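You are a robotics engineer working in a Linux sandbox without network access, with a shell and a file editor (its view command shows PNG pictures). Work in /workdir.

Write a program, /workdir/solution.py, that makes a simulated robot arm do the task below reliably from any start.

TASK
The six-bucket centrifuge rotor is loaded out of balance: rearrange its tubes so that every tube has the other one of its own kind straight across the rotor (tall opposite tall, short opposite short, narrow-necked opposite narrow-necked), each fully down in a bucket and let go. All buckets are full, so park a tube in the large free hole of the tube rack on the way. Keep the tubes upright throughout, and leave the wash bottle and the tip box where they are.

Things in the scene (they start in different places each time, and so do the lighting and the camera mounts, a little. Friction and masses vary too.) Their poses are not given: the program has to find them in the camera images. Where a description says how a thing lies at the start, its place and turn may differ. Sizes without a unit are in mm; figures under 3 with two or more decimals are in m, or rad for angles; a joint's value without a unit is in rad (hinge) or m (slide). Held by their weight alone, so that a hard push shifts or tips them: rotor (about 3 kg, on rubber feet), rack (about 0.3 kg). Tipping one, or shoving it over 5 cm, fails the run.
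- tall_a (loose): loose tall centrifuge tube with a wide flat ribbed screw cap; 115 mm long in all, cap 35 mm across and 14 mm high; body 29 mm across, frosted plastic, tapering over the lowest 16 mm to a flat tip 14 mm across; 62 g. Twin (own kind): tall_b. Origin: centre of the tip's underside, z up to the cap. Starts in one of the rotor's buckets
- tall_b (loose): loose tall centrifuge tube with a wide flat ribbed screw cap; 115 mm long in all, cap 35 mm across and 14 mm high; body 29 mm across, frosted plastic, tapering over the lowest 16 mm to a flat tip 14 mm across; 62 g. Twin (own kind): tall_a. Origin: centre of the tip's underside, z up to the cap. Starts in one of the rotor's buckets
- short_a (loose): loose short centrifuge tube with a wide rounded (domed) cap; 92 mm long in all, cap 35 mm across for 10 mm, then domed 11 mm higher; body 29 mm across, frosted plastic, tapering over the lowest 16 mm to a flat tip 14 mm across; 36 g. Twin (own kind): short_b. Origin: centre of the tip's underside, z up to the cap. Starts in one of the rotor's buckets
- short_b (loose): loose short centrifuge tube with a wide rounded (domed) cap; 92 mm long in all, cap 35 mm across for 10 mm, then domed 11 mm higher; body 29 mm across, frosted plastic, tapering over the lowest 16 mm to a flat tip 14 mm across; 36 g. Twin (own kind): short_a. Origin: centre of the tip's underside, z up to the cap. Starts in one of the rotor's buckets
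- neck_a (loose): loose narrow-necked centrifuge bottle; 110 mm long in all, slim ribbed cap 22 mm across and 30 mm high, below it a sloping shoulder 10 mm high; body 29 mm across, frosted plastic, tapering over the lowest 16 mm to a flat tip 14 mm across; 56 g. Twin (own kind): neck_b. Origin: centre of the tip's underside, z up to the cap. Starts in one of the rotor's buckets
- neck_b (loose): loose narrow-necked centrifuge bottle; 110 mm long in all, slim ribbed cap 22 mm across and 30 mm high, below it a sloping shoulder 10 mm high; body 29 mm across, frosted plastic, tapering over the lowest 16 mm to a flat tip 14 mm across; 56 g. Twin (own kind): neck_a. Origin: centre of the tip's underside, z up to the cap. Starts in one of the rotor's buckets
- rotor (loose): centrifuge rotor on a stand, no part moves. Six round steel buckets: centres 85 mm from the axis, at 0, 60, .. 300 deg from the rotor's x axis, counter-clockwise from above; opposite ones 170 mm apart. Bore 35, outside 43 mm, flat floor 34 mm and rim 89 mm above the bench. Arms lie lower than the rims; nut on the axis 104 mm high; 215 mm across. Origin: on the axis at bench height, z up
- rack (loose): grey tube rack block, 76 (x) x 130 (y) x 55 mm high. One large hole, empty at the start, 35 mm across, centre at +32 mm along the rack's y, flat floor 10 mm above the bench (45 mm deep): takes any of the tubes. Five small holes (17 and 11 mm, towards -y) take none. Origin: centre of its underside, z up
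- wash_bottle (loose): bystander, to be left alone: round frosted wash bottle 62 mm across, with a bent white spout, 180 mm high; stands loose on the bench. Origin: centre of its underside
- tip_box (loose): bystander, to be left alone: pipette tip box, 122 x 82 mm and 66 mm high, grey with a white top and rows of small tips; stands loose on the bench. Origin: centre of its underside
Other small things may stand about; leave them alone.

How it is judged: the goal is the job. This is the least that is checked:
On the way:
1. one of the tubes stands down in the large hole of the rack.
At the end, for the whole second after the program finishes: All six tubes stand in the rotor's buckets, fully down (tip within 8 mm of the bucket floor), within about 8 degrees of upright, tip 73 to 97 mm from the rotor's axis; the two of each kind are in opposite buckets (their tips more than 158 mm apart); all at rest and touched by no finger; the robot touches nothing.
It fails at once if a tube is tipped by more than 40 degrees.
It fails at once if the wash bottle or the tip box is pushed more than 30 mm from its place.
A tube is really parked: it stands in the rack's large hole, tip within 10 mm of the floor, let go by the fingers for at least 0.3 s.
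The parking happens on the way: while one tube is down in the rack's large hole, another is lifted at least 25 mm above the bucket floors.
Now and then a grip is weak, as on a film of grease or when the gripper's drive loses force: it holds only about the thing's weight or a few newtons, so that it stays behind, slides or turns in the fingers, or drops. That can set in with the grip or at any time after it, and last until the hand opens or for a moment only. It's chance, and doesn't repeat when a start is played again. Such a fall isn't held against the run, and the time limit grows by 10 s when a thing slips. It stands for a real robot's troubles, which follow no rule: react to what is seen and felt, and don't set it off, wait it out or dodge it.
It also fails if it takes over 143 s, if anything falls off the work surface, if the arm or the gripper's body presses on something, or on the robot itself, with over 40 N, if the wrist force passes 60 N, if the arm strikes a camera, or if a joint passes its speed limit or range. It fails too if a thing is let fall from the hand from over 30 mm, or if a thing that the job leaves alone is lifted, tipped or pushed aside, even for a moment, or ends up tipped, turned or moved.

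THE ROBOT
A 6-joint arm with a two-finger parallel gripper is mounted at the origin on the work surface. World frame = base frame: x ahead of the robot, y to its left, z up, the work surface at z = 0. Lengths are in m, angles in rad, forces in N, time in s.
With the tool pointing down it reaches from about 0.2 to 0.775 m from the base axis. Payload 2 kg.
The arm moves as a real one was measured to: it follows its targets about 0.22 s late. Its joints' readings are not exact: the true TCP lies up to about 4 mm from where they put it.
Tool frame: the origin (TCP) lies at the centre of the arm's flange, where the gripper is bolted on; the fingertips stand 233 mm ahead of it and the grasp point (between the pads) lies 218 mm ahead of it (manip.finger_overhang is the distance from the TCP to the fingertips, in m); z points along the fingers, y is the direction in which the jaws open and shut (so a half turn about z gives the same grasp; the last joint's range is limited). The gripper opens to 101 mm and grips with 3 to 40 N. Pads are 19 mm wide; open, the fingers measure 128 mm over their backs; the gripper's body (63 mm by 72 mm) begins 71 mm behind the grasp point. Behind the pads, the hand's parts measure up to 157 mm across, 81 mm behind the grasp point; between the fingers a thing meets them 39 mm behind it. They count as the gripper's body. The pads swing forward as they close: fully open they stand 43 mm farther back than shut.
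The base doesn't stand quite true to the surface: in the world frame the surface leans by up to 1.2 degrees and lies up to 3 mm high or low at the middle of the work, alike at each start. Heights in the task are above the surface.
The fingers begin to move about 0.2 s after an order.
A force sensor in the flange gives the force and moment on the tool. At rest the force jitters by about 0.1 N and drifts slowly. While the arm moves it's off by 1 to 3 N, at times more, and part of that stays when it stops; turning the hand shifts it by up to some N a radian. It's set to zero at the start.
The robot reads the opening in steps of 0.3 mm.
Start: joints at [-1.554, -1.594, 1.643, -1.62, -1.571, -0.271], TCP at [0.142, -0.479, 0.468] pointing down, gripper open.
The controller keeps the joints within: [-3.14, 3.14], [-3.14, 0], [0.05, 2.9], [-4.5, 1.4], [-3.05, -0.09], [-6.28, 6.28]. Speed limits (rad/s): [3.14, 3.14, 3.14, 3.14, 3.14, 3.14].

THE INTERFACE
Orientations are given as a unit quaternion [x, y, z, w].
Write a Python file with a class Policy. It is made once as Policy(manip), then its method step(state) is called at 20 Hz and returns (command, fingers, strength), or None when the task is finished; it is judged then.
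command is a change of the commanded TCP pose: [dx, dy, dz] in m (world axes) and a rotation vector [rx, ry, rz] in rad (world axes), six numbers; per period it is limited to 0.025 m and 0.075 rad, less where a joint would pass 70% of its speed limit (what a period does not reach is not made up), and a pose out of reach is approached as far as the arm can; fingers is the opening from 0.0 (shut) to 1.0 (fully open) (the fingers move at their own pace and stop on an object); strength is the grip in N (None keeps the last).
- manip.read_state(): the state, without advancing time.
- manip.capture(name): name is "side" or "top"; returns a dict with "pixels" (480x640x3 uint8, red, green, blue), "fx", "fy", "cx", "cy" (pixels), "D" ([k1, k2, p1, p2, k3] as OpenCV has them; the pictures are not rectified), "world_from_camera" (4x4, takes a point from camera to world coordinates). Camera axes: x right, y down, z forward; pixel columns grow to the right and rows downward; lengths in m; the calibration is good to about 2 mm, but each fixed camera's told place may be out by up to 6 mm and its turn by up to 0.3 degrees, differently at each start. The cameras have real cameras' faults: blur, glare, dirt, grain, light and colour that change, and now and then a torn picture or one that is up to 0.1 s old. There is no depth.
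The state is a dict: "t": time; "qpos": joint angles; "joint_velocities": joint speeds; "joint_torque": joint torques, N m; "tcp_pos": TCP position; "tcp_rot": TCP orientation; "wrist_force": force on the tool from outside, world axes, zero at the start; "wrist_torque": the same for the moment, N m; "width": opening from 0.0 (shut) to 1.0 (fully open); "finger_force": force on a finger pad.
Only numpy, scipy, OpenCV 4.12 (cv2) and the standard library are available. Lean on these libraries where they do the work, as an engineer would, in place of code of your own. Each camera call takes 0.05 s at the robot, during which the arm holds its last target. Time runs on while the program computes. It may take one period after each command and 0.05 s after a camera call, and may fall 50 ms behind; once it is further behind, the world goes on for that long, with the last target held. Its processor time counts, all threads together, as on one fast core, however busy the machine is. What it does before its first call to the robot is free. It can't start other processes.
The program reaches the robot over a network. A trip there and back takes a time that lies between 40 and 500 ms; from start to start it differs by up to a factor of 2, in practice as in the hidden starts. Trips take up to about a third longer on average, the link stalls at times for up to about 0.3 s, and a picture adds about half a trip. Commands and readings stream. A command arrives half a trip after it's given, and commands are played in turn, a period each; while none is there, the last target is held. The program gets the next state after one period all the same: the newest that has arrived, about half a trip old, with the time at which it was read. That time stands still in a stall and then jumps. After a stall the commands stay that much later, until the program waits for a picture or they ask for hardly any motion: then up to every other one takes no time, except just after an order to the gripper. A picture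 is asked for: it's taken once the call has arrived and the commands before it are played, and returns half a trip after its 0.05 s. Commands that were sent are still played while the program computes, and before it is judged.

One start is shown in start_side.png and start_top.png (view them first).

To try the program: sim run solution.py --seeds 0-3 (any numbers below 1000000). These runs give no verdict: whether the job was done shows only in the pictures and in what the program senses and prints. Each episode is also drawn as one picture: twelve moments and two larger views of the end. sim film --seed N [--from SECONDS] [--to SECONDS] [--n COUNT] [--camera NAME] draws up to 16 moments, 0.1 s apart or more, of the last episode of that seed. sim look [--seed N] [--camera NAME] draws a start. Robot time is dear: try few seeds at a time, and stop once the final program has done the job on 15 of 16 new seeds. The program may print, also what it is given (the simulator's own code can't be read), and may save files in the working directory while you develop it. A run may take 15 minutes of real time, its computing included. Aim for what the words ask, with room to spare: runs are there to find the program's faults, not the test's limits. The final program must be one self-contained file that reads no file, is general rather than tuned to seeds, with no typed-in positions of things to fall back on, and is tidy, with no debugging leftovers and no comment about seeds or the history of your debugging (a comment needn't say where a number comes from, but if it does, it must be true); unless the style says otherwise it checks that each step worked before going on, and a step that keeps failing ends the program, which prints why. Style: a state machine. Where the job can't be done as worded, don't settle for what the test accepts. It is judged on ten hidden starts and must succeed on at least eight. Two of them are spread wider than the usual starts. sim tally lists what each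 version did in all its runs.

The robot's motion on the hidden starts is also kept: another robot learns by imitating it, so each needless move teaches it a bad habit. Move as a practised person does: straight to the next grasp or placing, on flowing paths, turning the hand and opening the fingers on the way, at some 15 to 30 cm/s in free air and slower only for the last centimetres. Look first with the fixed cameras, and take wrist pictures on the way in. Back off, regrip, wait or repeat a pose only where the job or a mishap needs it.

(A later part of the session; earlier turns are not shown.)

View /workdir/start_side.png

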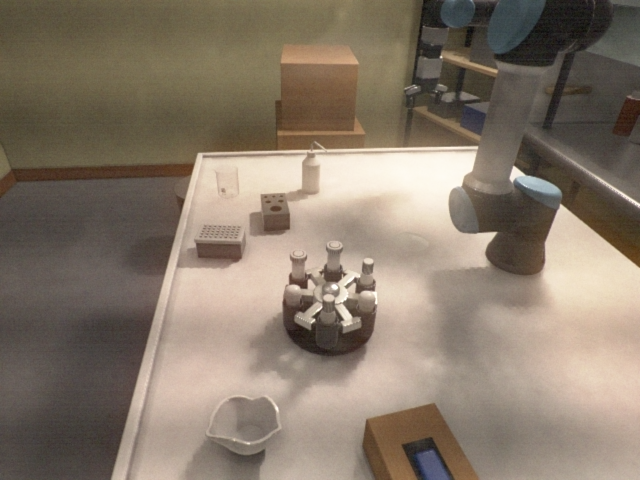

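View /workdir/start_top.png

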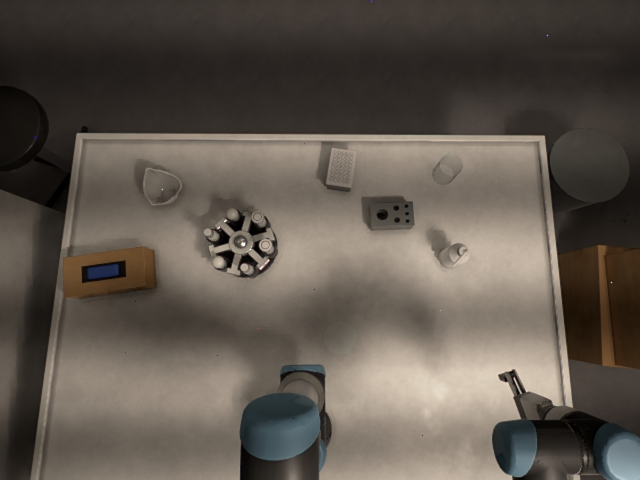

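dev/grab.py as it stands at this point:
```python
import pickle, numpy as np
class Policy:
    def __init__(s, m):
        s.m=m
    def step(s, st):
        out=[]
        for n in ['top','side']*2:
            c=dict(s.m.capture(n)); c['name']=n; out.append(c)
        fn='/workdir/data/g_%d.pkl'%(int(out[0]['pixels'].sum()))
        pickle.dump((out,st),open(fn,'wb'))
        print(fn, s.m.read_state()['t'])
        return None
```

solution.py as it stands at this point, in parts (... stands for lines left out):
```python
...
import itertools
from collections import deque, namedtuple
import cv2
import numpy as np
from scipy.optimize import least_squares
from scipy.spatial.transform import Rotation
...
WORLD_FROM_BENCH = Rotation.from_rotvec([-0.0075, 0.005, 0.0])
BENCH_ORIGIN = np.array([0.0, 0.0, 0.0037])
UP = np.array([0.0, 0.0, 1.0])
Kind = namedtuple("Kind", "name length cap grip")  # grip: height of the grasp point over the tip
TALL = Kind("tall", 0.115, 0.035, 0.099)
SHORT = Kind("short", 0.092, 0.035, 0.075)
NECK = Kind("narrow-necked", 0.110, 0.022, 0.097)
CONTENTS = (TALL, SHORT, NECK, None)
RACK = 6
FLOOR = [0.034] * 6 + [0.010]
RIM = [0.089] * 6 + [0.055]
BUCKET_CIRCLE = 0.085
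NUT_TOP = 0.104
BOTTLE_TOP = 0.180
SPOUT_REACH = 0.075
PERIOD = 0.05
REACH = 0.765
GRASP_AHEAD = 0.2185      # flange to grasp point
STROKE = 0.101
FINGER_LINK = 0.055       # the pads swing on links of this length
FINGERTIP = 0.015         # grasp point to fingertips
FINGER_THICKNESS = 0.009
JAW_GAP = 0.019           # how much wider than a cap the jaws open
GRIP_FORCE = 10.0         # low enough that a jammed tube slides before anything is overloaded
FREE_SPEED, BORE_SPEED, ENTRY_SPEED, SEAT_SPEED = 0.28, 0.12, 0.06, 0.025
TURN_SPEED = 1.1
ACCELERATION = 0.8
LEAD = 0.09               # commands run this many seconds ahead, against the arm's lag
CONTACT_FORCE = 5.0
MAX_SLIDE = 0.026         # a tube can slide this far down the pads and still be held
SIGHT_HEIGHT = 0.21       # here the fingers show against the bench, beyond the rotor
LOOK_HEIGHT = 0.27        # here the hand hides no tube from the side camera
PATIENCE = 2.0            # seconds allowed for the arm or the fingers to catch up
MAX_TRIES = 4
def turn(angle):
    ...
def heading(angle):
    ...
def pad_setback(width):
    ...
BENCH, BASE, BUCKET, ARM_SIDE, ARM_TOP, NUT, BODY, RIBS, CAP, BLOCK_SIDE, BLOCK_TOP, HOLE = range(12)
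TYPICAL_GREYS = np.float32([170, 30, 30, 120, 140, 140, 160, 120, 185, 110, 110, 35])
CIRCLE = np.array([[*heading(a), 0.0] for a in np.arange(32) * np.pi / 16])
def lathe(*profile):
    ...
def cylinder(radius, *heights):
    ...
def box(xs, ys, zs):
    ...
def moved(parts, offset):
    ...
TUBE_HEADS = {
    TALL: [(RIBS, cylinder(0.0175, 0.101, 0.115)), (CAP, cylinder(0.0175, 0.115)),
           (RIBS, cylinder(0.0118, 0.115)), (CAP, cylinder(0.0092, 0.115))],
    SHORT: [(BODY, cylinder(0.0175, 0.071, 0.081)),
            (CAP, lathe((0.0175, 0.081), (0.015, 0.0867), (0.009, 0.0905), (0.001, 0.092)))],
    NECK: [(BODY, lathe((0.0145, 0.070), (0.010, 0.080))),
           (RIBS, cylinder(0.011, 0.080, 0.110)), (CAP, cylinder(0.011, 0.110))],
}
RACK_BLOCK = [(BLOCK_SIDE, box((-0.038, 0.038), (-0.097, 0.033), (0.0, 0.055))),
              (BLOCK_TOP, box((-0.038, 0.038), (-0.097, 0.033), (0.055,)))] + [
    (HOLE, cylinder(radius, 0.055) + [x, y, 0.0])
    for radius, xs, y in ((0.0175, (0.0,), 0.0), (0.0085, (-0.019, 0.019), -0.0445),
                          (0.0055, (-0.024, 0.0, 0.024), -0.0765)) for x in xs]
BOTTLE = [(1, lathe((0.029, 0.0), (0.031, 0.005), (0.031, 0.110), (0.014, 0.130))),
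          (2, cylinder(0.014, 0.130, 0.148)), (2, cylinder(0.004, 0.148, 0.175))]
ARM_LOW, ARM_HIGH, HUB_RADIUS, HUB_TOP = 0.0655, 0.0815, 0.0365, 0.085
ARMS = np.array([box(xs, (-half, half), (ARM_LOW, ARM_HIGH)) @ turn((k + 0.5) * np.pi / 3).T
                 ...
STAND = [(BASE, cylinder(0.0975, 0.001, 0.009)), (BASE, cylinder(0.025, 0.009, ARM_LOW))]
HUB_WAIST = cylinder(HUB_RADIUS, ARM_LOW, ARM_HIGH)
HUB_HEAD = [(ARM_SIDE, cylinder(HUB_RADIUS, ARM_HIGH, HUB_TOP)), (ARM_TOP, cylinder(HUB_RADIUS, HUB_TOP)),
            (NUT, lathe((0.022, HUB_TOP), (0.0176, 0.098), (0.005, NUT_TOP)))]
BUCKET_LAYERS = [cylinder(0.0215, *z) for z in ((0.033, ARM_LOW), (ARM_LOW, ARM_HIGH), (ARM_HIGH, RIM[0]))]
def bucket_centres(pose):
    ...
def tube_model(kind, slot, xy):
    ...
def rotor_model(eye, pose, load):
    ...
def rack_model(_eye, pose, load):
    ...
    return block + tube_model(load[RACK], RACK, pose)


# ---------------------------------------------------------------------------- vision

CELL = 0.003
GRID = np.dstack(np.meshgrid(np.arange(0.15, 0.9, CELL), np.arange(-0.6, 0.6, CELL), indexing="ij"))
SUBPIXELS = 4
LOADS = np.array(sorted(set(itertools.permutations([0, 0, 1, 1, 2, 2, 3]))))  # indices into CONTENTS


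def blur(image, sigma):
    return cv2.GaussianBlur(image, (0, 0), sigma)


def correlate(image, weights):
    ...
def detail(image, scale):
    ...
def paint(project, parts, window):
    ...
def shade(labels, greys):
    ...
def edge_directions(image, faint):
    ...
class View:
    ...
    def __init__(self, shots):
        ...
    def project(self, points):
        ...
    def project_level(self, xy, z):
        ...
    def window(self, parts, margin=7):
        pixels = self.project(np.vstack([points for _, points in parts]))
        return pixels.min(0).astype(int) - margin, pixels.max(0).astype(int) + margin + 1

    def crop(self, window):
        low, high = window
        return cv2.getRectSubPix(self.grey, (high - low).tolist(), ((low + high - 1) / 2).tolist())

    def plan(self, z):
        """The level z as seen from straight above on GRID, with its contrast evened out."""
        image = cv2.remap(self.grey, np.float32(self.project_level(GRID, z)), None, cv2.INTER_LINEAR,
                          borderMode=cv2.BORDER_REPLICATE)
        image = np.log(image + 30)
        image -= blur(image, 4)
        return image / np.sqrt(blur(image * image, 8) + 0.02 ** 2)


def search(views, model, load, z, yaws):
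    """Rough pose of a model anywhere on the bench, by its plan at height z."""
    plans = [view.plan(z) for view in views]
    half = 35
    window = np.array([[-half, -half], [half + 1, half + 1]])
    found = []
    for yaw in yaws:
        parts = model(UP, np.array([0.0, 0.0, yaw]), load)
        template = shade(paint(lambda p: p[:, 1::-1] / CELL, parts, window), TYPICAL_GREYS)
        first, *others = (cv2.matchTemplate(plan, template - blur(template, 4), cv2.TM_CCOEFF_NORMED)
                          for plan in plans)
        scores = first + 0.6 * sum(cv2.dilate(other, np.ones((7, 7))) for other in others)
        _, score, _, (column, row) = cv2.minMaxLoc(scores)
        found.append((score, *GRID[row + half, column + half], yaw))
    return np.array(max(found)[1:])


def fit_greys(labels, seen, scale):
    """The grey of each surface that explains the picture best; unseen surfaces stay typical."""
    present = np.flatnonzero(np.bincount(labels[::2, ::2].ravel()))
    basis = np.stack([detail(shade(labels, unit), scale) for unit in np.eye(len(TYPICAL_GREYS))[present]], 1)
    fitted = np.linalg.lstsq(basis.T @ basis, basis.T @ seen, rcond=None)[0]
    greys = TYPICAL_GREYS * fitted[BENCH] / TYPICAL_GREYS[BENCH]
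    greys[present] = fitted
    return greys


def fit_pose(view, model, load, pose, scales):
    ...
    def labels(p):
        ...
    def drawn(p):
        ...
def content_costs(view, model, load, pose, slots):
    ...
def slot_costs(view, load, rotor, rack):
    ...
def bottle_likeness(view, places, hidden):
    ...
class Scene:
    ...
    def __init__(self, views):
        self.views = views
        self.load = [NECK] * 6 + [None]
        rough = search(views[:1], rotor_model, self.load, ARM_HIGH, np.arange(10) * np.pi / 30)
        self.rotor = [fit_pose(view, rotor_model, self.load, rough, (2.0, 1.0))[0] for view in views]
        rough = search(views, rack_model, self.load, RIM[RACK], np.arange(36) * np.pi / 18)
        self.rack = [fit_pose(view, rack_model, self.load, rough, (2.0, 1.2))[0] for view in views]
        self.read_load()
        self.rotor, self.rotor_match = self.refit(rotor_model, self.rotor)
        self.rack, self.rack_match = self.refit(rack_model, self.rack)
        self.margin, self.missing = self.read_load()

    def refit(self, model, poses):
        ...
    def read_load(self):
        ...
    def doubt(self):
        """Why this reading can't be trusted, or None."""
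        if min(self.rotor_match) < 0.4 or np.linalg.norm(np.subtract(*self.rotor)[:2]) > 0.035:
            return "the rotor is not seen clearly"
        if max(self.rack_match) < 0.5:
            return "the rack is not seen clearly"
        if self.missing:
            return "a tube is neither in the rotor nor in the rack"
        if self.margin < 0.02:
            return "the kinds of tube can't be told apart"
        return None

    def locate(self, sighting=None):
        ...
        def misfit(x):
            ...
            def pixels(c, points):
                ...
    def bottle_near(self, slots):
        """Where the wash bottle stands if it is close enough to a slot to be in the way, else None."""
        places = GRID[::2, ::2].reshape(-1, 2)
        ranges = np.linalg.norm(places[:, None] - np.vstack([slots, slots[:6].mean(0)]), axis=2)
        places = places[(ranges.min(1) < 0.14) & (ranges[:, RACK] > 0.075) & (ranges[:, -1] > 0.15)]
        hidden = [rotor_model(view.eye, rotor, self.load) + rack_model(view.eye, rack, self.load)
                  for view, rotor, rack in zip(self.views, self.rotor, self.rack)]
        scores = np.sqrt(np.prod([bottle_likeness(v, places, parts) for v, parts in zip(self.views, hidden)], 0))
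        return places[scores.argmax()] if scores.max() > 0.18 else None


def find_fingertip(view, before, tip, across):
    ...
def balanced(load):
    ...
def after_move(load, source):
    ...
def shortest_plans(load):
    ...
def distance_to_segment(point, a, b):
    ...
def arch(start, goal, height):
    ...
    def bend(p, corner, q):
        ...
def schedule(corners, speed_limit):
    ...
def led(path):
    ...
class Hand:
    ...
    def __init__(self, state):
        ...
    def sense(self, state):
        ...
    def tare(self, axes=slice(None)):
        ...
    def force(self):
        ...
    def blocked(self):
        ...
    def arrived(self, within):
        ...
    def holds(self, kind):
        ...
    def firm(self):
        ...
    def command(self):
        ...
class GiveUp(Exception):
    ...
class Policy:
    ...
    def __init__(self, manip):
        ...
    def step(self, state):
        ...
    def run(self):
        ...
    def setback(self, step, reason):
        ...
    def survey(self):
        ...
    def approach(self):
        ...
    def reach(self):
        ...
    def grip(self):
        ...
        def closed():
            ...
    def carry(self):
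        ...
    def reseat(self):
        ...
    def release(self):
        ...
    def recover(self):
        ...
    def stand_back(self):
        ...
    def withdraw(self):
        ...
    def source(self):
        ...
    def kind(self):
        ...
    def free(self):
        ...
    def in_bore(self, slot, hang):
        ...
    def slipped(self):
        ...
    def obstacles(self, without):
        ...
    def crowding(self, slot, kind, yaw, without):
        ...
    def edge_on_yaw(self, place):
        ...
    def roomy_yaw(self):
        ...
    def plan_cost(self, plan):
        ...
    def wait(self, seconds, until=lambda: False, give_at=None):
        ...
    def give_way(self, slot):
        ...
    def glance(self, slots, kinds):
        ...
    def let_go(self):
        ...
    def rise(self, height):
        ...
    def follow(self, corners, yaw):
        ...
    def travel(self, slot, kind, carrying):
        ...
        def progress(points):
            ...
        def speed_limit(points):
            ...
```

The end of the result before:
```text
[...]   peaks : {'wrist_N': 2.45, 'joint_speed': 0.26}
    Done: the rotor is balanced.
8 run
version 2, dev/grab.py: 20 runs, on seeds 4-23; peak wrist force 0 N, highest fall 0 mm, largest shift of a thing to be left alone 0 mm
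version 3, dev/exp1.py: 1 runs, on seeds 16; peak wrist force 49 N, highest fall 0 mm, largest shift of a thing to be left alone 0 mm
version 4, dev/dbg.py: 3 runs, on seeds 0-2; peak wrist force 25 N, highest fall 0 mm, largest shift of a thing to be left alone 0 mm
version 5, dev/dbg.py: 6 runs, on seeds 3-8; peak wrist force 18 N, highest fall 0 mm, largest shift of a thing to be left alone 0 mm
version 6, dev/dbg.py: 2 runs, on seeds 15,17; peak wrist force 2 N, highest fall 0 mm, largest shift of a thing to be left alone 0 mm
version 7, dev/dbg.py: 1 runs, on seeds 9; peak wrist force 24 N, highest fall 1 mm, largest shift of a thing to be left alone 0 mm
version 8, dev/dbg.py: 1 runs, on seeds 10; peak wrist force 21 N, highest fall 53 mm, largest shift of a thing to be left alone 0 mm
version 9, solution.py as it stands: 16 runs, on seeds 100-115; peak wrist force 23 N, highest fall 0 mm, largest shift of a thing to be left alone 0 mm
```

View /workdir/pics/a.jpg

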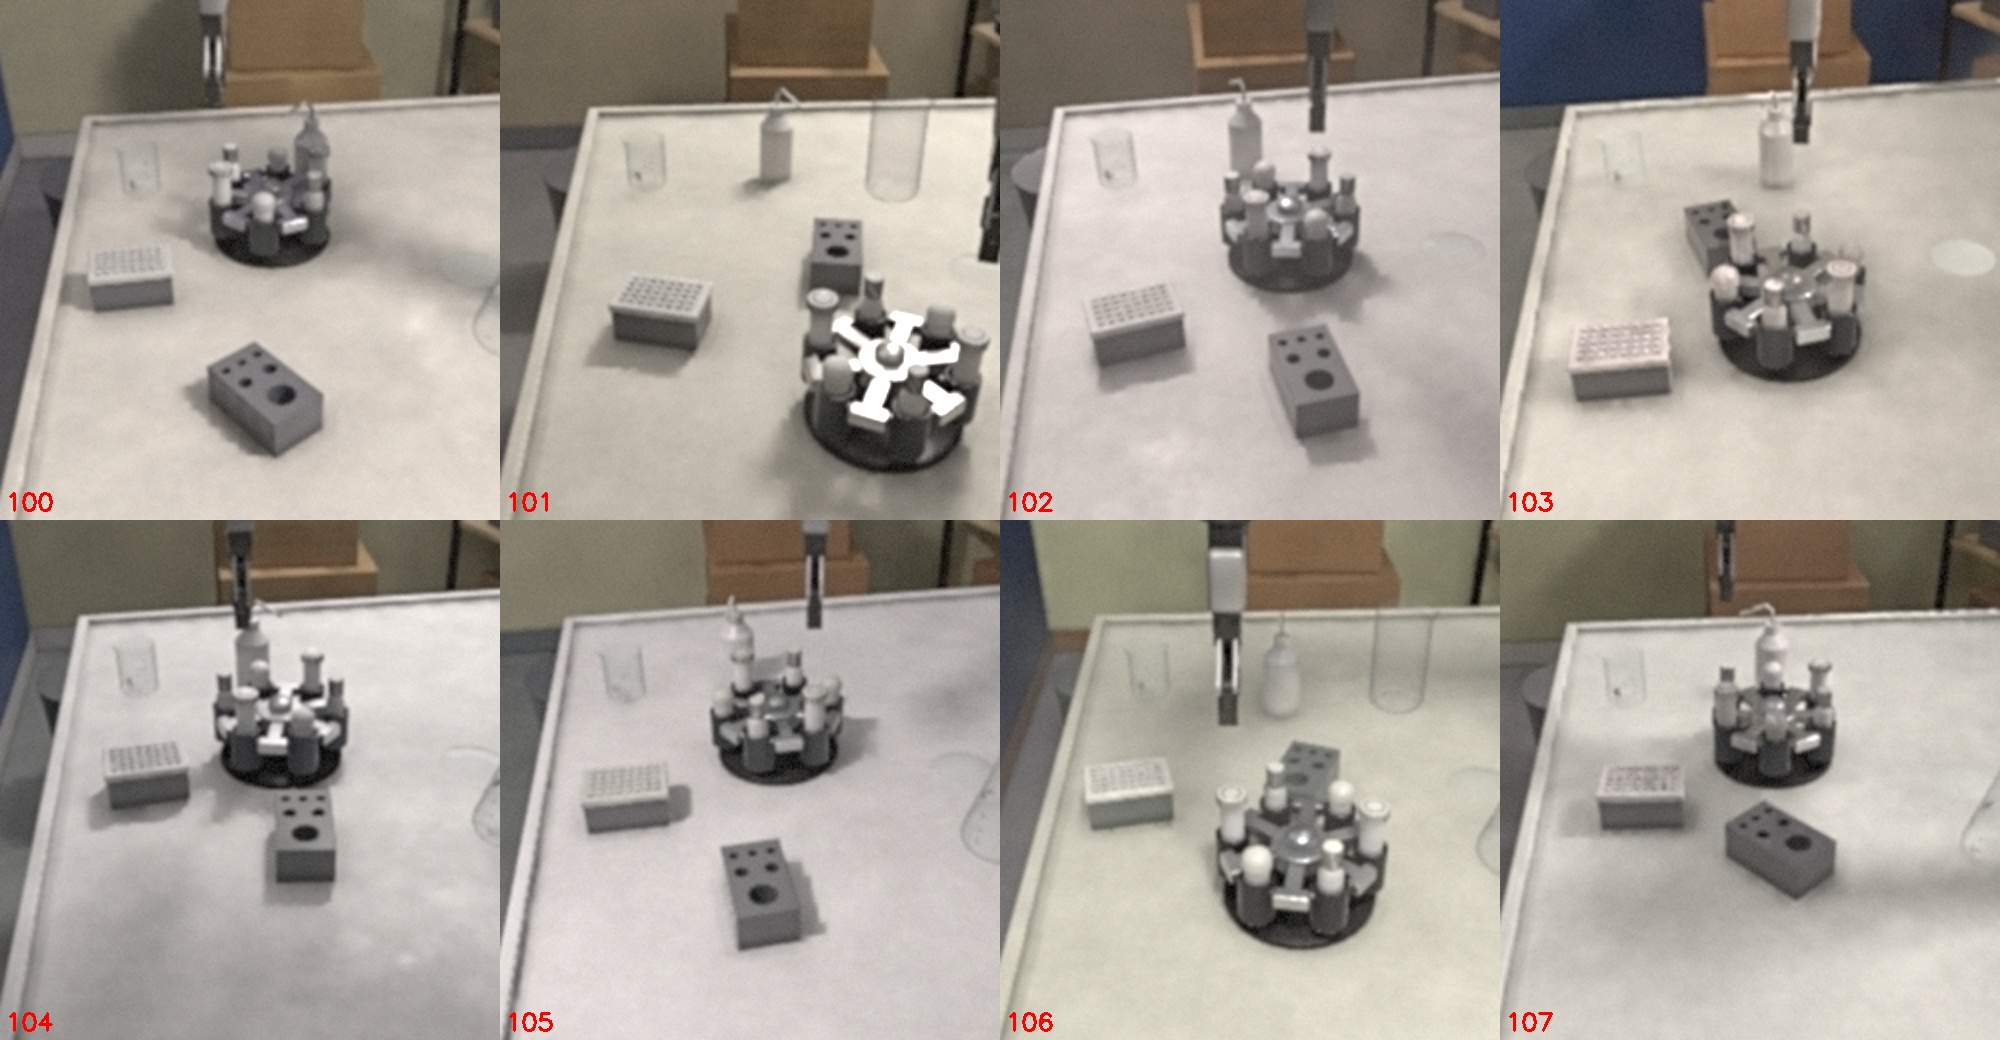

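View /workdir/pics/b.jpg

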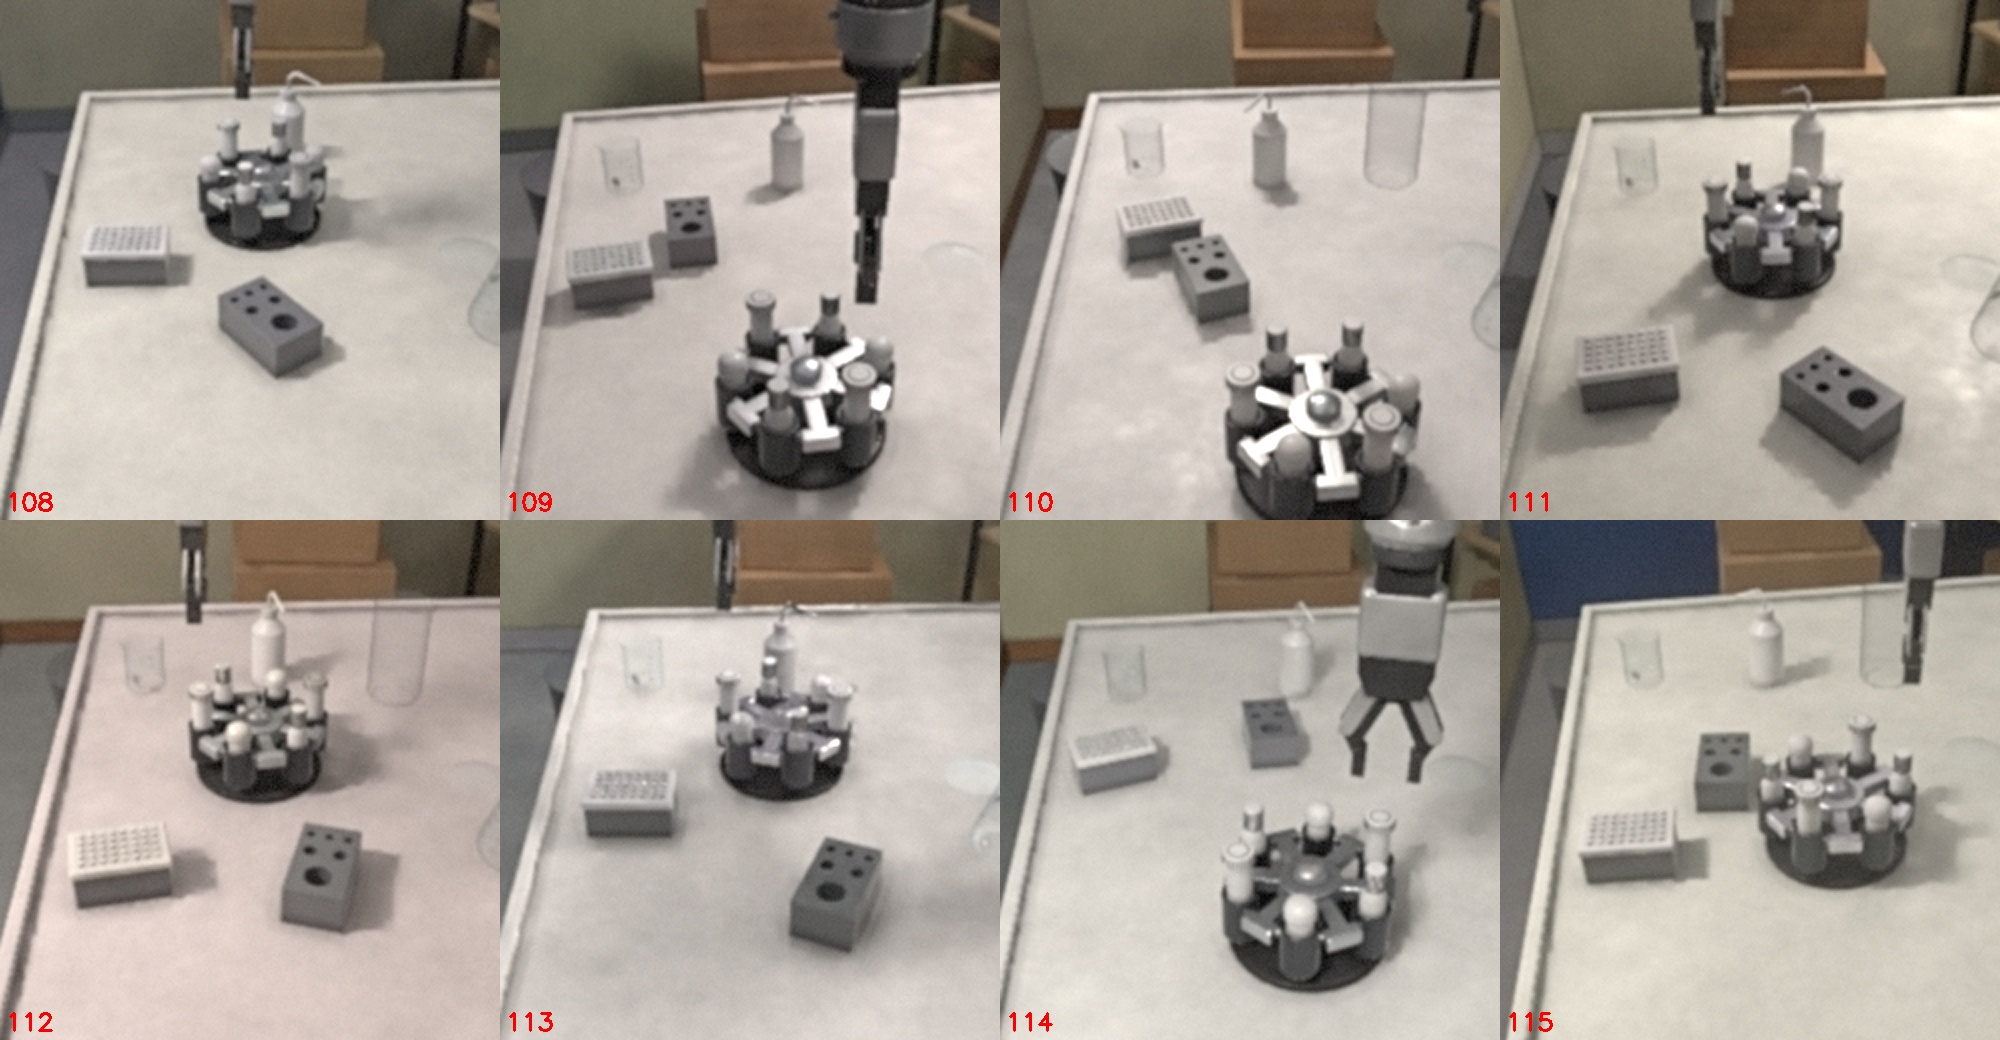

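```bash
cd /workdir; for s in 110 114; do sim run dev/grab.py --seeds $s > log.txt; awk '/^seed/{s=$2+0} /g_/{print "mv "$1" data/s"s".pkl"}' log.txt | sh; done
cat > dev/v.py <<'E'
import sys,pickle; sys.path.insert(0,'/workdir')
from solution import *
np.set_printoptions(precision=3,suppress=True,linewidth=200); T=[]
for s in (110,114):
    o,_=pickle.load(open(f'/workdir/data/s{s}.pkl','rb')); V=[View(o[0:4:2]),View(o[1:4:2])]
    print(search(V[:1], rotor_model, [NECK]*6+[None], ARM_HIGH, np.arange(10) * np.pi / 30))
    S=Scene(V); b=S.bottle_near(S.locate()); print(S.rotor,S.rotor_match,S.rack,b)
    ims=[o[0]['pixels'].copy(),o[1]['pixels'].copy()]
    if b is not None:
        for im,v in zip(ims,V): cv2.line(im,v.project_level(b,0.).astype(int).tolist(),v.project_level(b,.18).astype(int).tolist(),(255,0,0))
    T.append(np.hstack(ims))
cv2.imwrite('pics/a.jpg',np.vstack(T)[...,::-1])
E
python3 dev/v.py
```

View /workdir/pics/a.jpg

```text
[0.546 0.279 0.   ]
(array([0.545, 0.279, 0.016]), array([0.554, 0.283, 0.078])) (np.float64(0.882566001403534), np.float64(0.2258269544298234)) (array([ 0.651, -0.023,  0.288]), array([ 0.669, -0.01 ,  0.382])) None
[0.546 0.204 0.209]
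(array([0.546, 0.203, 0.236]), array([0.549, 0.205, 0.234])) (np.float64(0.8271823306875471), np.float64(0.810176905027314)) (array([ 0.542, -0.194,  0.029]), array([ 0.542, -0.194,  0.033])) [ 0.51  -0.282]
```

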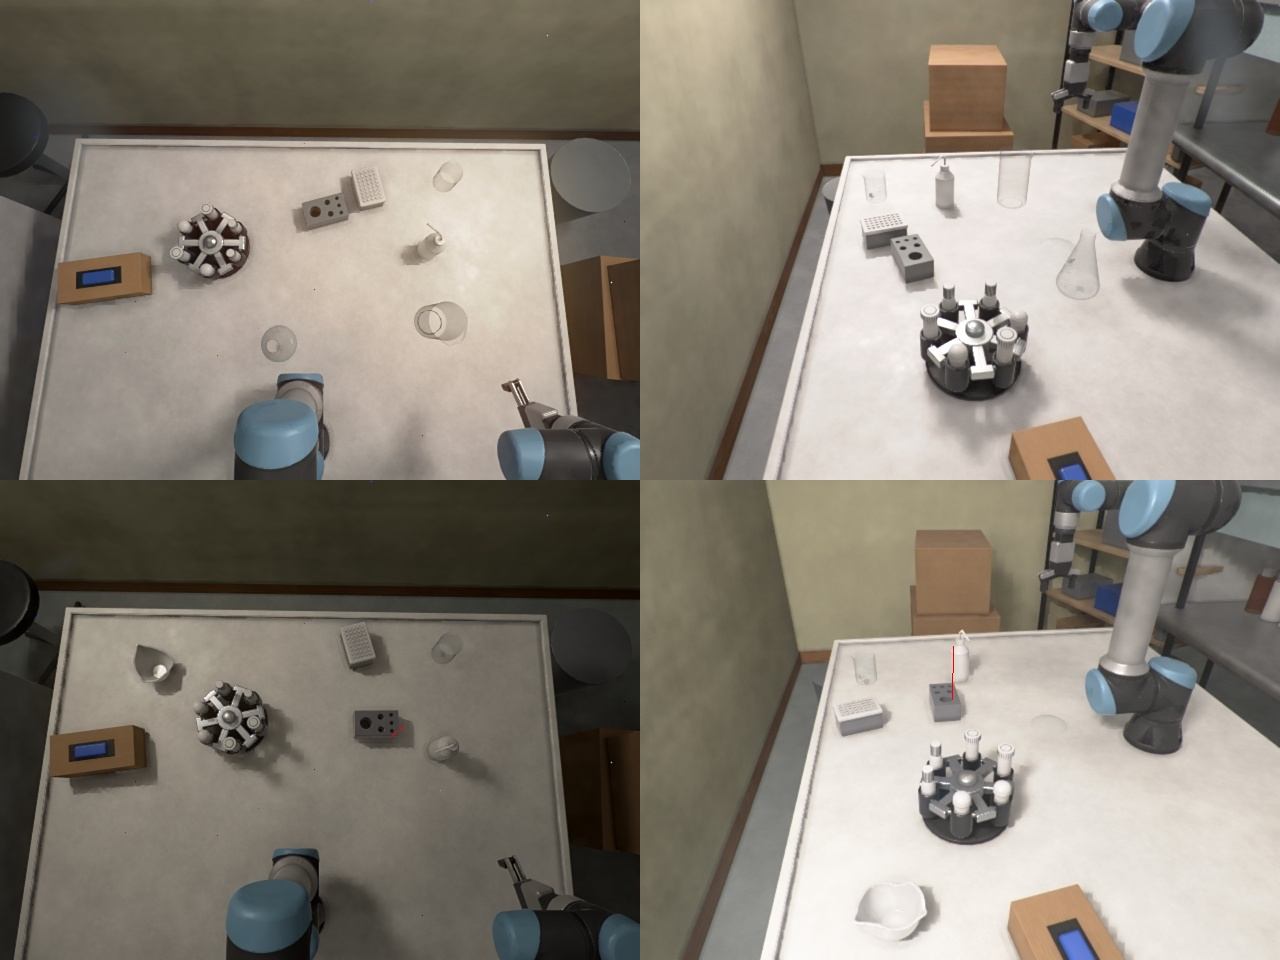

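```bash
cd /workdir; python3 - <<'E'
s=open('solution.py').read()
def rep(a,b):
    global s
    assert s.count(a)==1,a
    s=s.replace(a,b)
def between(a,b,new):
    global s
    i=s.index(a); j=s.index(b,i); s=s[:i]+new+s[j:]
rep('''    def plan(self, z):
        """The level z as seen from straight above on GRID, with its contrast evened out."""
        image = cv2.remap(self.grey, np.float32(self.project_level(GRID, z)), None, cv2.INTER_LINEAR,''','''    def plan(self, z, offset=0.0):
        """The level z as seen from straight above on GRID + offset, with its contrast evened out."""
        image = cv2.remap(self.grey, np.float32(self.project_level(GRID + offset, z)), None, cv2.INTER_LINEAR,''')
between("def search(","    half = 35",'''def search(plans, model, load, yaws):
    """Rough pose of a model anywhere on the bench, from one or more plan views."""
''')
rep('''def fit_greys(''','''def slide_onto(view, model, load, pose, z):
    """Shift a pose, by as much as the cameras can disagree, to where this view shows the model."""
    parts = model(view.eye, pose, load)
    low, high = view.window(parts)
    steps = np.arange(-MAX_DISAGREEMENT, MAX_DISAGREEMENT, 0.001)
    places = pose[:2] + np.array(list(itertools.product(steps, steps)))
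    shifts = np.round(view.project_level(places, z) - view.project_level(pose[:2], z)).astype(int)
    seen = view.crop((low + shifts.min(0), high + shifts.max(0)))
    drawn = shade(paint(view.project, parts, (low, high)), TYPICAL_GREYS)
    scores = cv2.matchTemplate(seen - blur(seen, 6), drawn - blur(drawn, 6), cv2.TM_CCOEFF_NORMED)
    columns, rows = (shifts - shifts.min(0)).T
    return np.r_[places[scores[rows, columns].argmax()], pose[2]]


def fit_greys(''')
between("        rough = search(views[:1]","        self.read_load()\n",'''        top, side = views
        rough = search([top.plan(ARM_HIGH)], rotor_model, self.load, np.arange(10) * np.pi / 30)
        first, _ = fit_pose(top, rotor_model, self.load, rough, (2.0, 1.0))
        rough = slide_onto(side, rotor_model, self.load, first, ARM_HIGH)
        self.rotor = first, fit_pose(side, rotor_model, self.load, rough, (2.0, 1.0))[0]
        offset = (self.rotor[1] - self.rotor[0]) * [1, 1, 0]
        rough = search([top.plan(RIM[RACK]), side.plan(RIM[RACK], offset[:2])],
                       rack_model, self.load, np.arange(36) * np.pi / 18)
        first, _ = fit_pose(top, rack_model, self.load, rough, (2.0, 1.2))
        self.rack = first, fit_pose(side, rack_model, self.load, first + offset, (2.0, 1.2))[0]
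''')
rep("SUBPIXELS = 4\n","SUBPIXELS = 4\nMAX_DISAGREEMENT = 0.04   # between the two cameras, about the place of one thing\n")
rep("[:2]) > 0.035:","[:2]) > MAX_DISAGREEMENT:")
rep('''        places = places[(ranges.min(1) < 0.14) & (ranges[:, RACK] > 0.075) & (ranges[:, -1] > 0.15)]
''','''        in_rack = (places - slots[RACK]) @ turn(self.rack[0][2])[:2, :2]
        off_rack = np.linalg.norm(in_rack - in_rack.clip(*np.transpose(RACK_SIDES)), axis=1)
        places = places[(ranges.min(1) < 0.14) & (off_rack > 0.035) & (ranges[:, -1] > 0.15)]
''')
rep('''RACK_BLOCK = [(BLOCK_SIDE, box((-0.038, 0.038), (-0.097, 0.033), (0.0, 0.055))),
              (BLOCK_TOP, box((-0.038, 0.038), (-0.097, 0.033), (0.055,)))] + [''','''RACK_SIDES = (-0.038, 0.038), (-0.097, 0.033)  # x and y, from the large hole
RACK_BLOCK = [(BLOCK_SIDE, box(*RACK_SIDES, (0.0, 0.055))), (BLOCK_TOP, box(*RACK_SIDES, (0.055,)))] + [''')
open('solution.py','w').write(s)
E
cat > dev/stress.py <<'E'
import sys,pickle; sys.path.insert(0,'/workdir')
from solution import *
from multiprocessing import Pool
def one(s):
    rng=np.random.default_rng(s); o,_=pickle.load(open(f'/workdir/data/s{s}.pkl','rb')); R=[]
    for k in range(9):
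        V=[View(o[0:4:2]),View(o[1:4:2])]
        for v in V if k else ():
            v.eye=v.eye+rng.uniform(-.005,.005,3); v.axes=Rotation.from_rotvec(rng.uniform(-.004,.004,3)).as_matrix()@v.axes
            if k>4: v.grey=np.float32(np.clip(blur(v.grey,.7)*rng.uniform(.6,1.15)+rng.normal(0,3,v.grey.shape),0,255))
        S=Scene(V); px=np.array([[v.project_level(p[i][:2],.06) for p in (S.rotor,S.rack)] for i,v in enumerate(V)])
        R.append((S.load,S.doubt(),S.margin,px,min(S.rotor_match),S.bottle_near(S.locate()) is not None,np.linalg.norm(np.subtract(*S.rotor)[:2])))
    return '%d same %d doubts %s margin %.2f match %.2f px %s bottle %s dis %.0f'%(s,sum(r[0]==R[0][0] for r in R),[r[1] for r in R if r[1]],min(r[2] for r in R),min(r[4] for r in R),np.abs([r[3]-R[0][3] for r in R]).max((0,3)).ravel().round(1),''.join(str(int(r[5])) for r in R),1e3*max(r[6] for r in R))
print('\n'.join(Pool(4).map(one,[*range(24),110,114])))
E
OMP_NUM_THREADS=1 OPENBLAS_NUM_THREADS=1 python3 dev/stress.py
```

```text
0 same 9 doubts [] margin 0.27 match 0.77 px [0.1 0.1 0.2 0.1] bottle 000000000 dis 19
1 same 9 doubts [] margin 0.18 match 0.75 px [0.1 0.1 0.2 0.2] bottle 000000000 dis 23
2 same 9 doubts [] margin 0.12 match 0.78 px [0.1 0.  0.1 0.2] bottle 111111111 dis 20
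3 same 9 doubts [] margin 0.18 match 0.76 px [0.1 0.1 0.4 0.2] bottle 000000000 dis 11
4 same 9 doubts [] margin 0.24 match 0.75 px [0.1 0.1 0.2 0.2] bottle 111111111 dis 13
5 same 9 doubts [] margin 0.19 match 0.74 px [0.1 0.1 0.4 0.2] bottle 000000000 dis 17
6 same 9 doubts [] margin 0.18 match 0.76 px [0.1 0.1 0.2 0.1] bottle 000000000 dis 15
7 same 9 doubts [] margin 0.14 match 0.73 px [0.1 0.1 0.2 0.1] bottle 000000000 dis 13
8 same 9 doubts [] margin 0.14 match 0.77 px [0.1 0.1 0.1 0.1] bottle 000000000 dis 18
9 same 9 doubts [] margin 0.18 match 0.70 px [0.1 0.1 0.2 0.1] bottle 000000000 dis 20
10 same 9 doubts [] margin 0.24 match 0.77 px [0.1 0.1 0.2 0.2] bottle 000000001 dis 29
11 same 9 doubts [] margin 0.17 match 0.75 px [0.1 0.  0.2 0.3] bottle 111111101 dis 23
12 same 9 doubts [] margin 0.16 match 0.73 px [0.1 0.1 0.1 0.1] bottle 000000010 dis 19
13 same 9 doubts [] margin 0.18 match 0.76 px [0.1 0.1 0.2 0.1] bottle 000000000 dis 18
14 same 9 doubts [] margin 0.22 match 0.71 px [0.1 0.1 0.3 0.1] bottle 000000000 dis 17
15 same 9 doubts [] margin 0.15 match 0.69 px [0.2 0.1 0.2 0.1] bottle 111111111 dis 15
16 same 9 doubts [] margin 0.33 match 0.73 px [0.1 0.1 0.1 0.1] bottle 000000000 dis 20
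17 same 9 doubts [] margin 0.20 match 0.79 px [0.1 0.1 0.2 0.2] bottle 111111111 dis 26
18 same 9 doubts [] margin 0.17 match 0.73 px [0.1 0.1 0.2 0.2] bottle 000000000 dis 19
19 same 9 doubts [] margin 0.32 match 0.82 px [0.1 0.1 0.1 0.1] bottle 000000000 dis 20
20 same 9 doubts [] margin 0.29 match 0.77 px [0.1 0.2 0.1 0.1] bottle 000000000 dis 10
21 same 9 doubts [] margin 0.14 match 0.70 px [0.1 0.  0.2 0.1] bottle 000000000 dis 28
22 same 9 doubts [] margin 0.19 match 0.79 px [0.1 0.1 0.2 0.1] bottle 000000000 dis 11
23 same 9 doubts [] margin 0.20 match 0.76 px [0.1 0.1 0.2 0.3] bottle 000000000 dis 17
110 same 9 doubts [] margin 0.20 match 0.74 px [0.1 0.1 0.1 0.1] bottle 000000000 dis 33
114 same 9 doubts [] margin 0.22 match 0.78 px [0.1 0.1 0.4 0.5] bottle 000000000 dis 9
```

```bash
cd /workdir; awk 'length>120' solution.py; f(){ sim run solution.py --seeds $1 | sed 's/(forces smoothed[^)]*)//' | grep -v -e drawn -e printed:; }; f 110; f 200-207
```

```text
seed 110: ran (29.71 s, 1.01 s of it while the program computed)
  peaks : {'wrist_N': 1.95, 'joint_speed': 0.24}
    Done: the rotor is balanced.
1 run
seed 200: ran (30.14 s, 1.62 s of it while the program computed)
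  peaks : {'wrist_N': 2.0, 'joint_speed': 0.21}
    Done: the rotor is balanced.
seed 201: ran (30.27 s, 1.99 s of it while the program computed)
  peaks : {'wrist_N': 2.27, 'joint_speed': 0.23}
    Done: the rotor is balanced.
seed 202: ran (29.98 s, 1.67 s of it while the program computed)
  peaks : {'wrist_N': 2.66, 'joint_speed': 0.21}
    approach: the fingers don't show clearly; going by the cameras' calibration and by feel.
    Done: the rotor is balanced.
seed 203: ran (30.27 s, 2.07 s of it while the program computed)
  peaks : {'wrist_N': 2.18, 'joint_speed': 0.21}
    Done: the rotor is balanced.
seed 204: ran (28.7 s, 1.53 s of it while the program computed)
  peaks : {'wrist_N': 2.39, 'joint_speed': 0.25}
    Done: the rotor is balanced.
seed 205: ran (28.18 s, 0.9 s of it while the program computed)
  peaks : {'wrist_N': 1.99, 'joint_speed': 0.21}
    Done: the rotor is balanced.
seed 206: ran (29.3 s, 1.89 s of it while the program computed)
  peaks : {'wrist_N': 2.09, 'joint_speed': 0.22}
    approach: the fingers don't show clearly; going by the cameras' calibration and by feel.
    Done: the rotor is balanced.
seed 207: ran (29.23 s, 1.46 s of it while the program computed)
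  peaks : {'wrist_N': 2.2, 'joint_speed': 0.23}
    Done: the rotor is balanced.
8 run
```

```bash
cd /workdir; sim run solution.py --seeds 208-215 | sed 's/(forces smoothed[^)]*)//' | grep -v -e drawn -e printed:; python3 - <<'E'
import cv2,glob,numpy as np
T=[]
for s in range(200,216):
    im=cv2.imread(sorted(glob.glob(f'pics/film_*_{s}.png'))[-1])[790:1050,790:1030]
    im=cv2.resize(im,None,fx=1.8,fy=1.8,interpolation=cv2.INTER_CUBIC); im=cv2.convertScaleAbs(im,alpha=215/np.percentile(im,90)); cv2.putText(im,str(s),(5,460),0,.8,(0,0,255),2); T.append(im)
for n,k in (('a',0),('b',8)): cv2.imwrite(f'pics/{n}.jpg',np.vstack([np.hstack(T[k:k+4]),np.hstack(T[k+4:k+8])]),[1,85])
E
sim tally | tail -2; grep -n -i -e seed -e 'open(' -e pickle -e _score -e final_costs solution.py
```

View /workdir/pics/a.jpg

View /workdir/pics/b.jpg

```text
seed 208: ran (29.65 s, 1.72 s of it while the program computed)
  peaks : {'wrist_N': 2.21, 'joint_speed': 0.23}
    Done: the rotor is balanced.
seed 209: ran (30.82 s, 2.22 s of it while the program computed)
  peaks : {'wrist_N': 2.2, 'joint_speed': 0.22}
    Done: the rotor is balanced.
seed 210: ran (28.46 s, 2.28 s of it while the program computed)
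  peaks : {'wrist_N': 2.19, 'joint_speed': 0.25}
    Done: the rotor is balanced.
seed 211: ran (29.22 s, 1.64 s of it while the program computed)
  peaks : {'wrist_N': 17.4, 'joint_speed': 0.21}
    carry: the tube slipped in the fingers; trying again.
    Done: the rotor is balanced.
seed 212: ran (28.68 s, 1.27 s of it while the program computed)
  peaks : {'wrist_N': 2.48, 'joint_speed': 0.28}
    Done: the rotor is balanced.
seed 213: ran (29.39 s, 0.97 s of it while the program computed)
  peaks : {'wrist_N': 2.36, 'joint_speed': 0.25}
    Done: the rotor is balanced.
seed 214: ran (30.12 s, 2.17 s of it while the program computed)
  peaks : {'wrist_N': 1.99, 'joint_speed': 0.24}
    Done: the rotor is balanced.
seed 215: ran (29.51 s, 2.22 s of it while the program computed)
  peaks : {'wrist_N': 2.08, 'joint_speed': 0.21}
    Done: the rotor is balanced.
8 run
version 9, solution.py: 16 runs, on seeds 100-115; peak wrist force 23 N, highest fall 0 mm, largest shift of a thing to be left alone 0 mm
version 10, solution.py as it stands: 17 runs, on seeds 110,200-215; peak wrist force 17 N, highest fall 0 mm, largest shift of a thing to be left alone 0 mm
```

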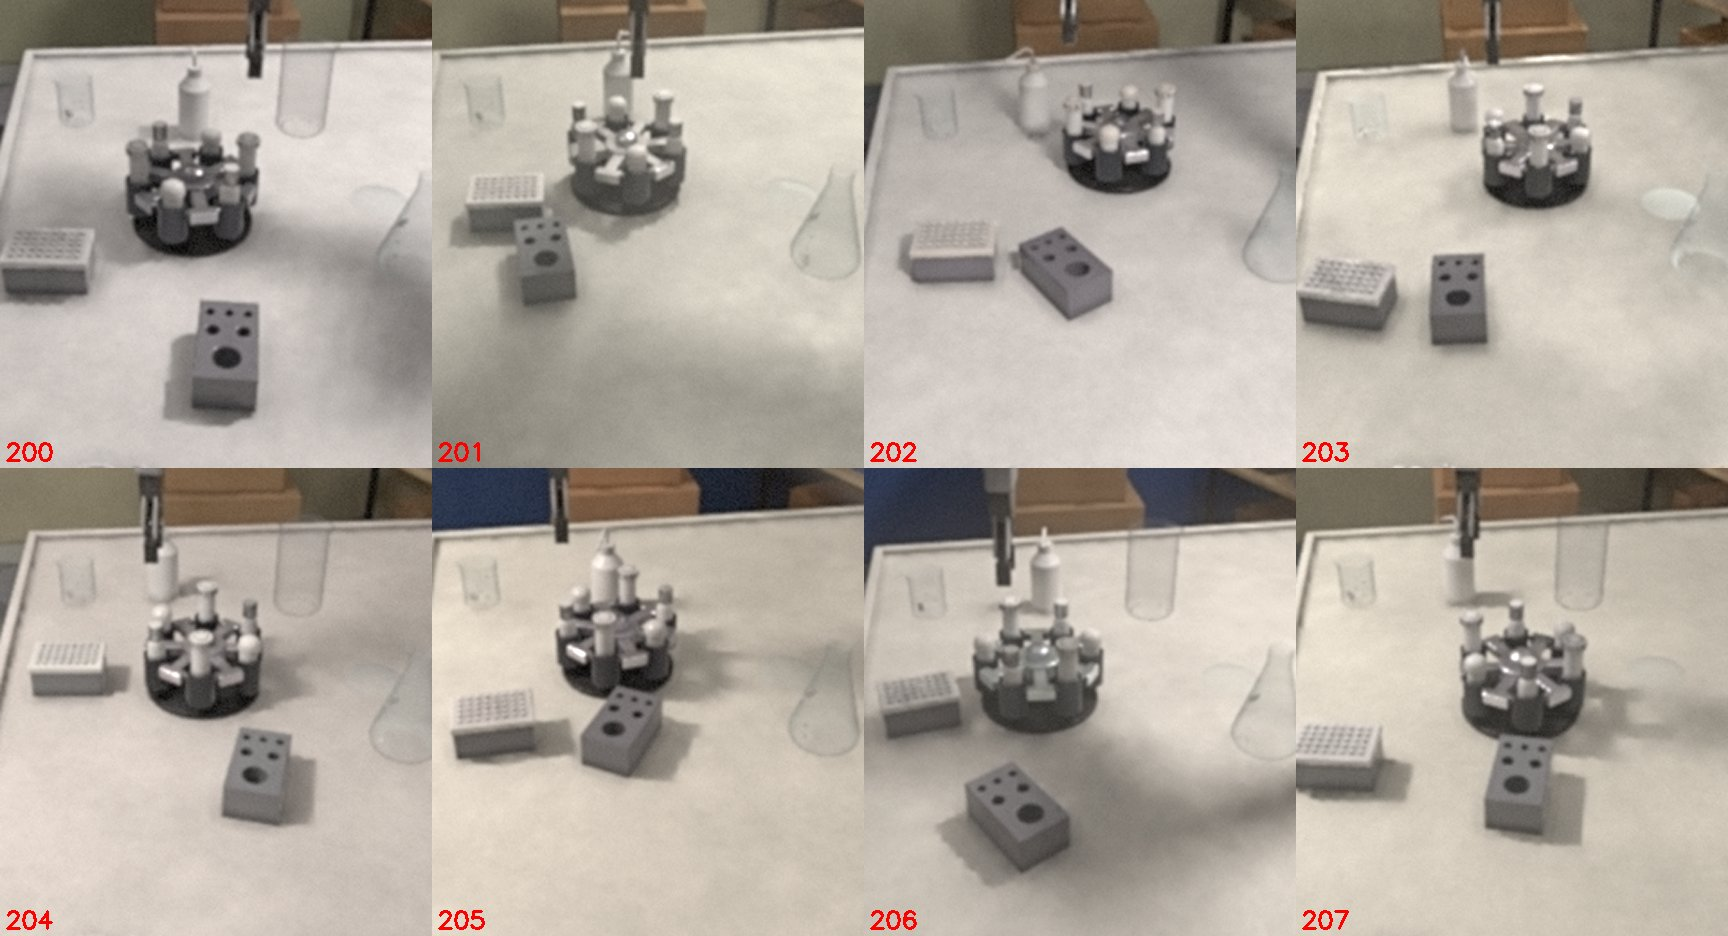

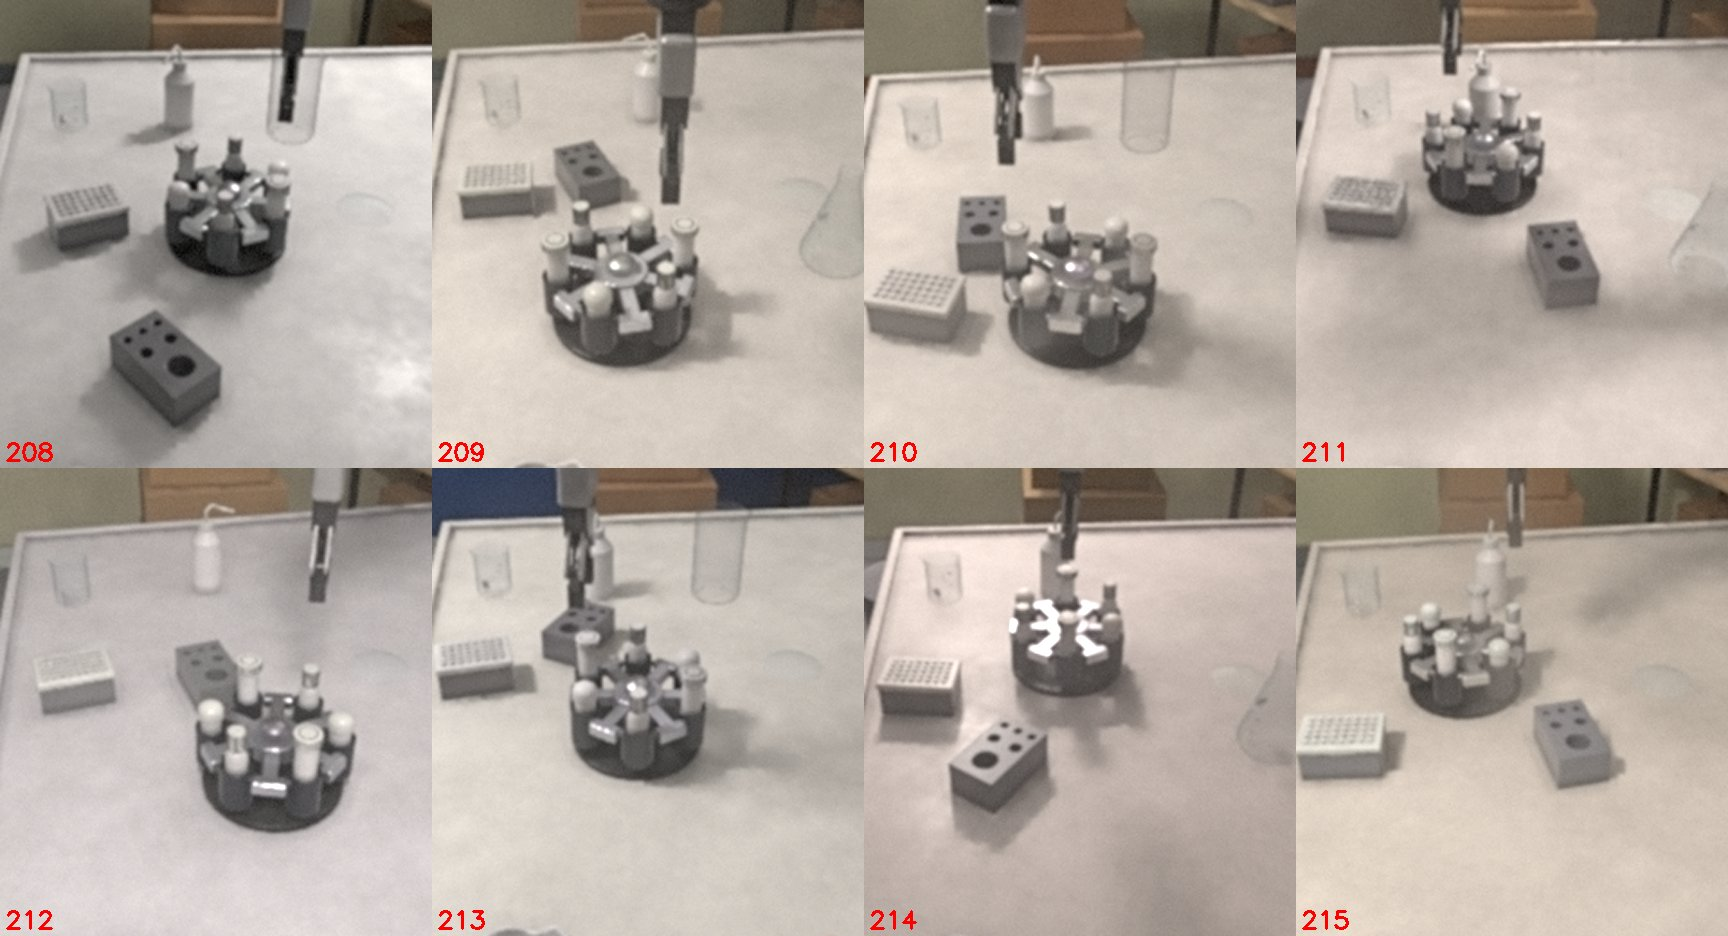

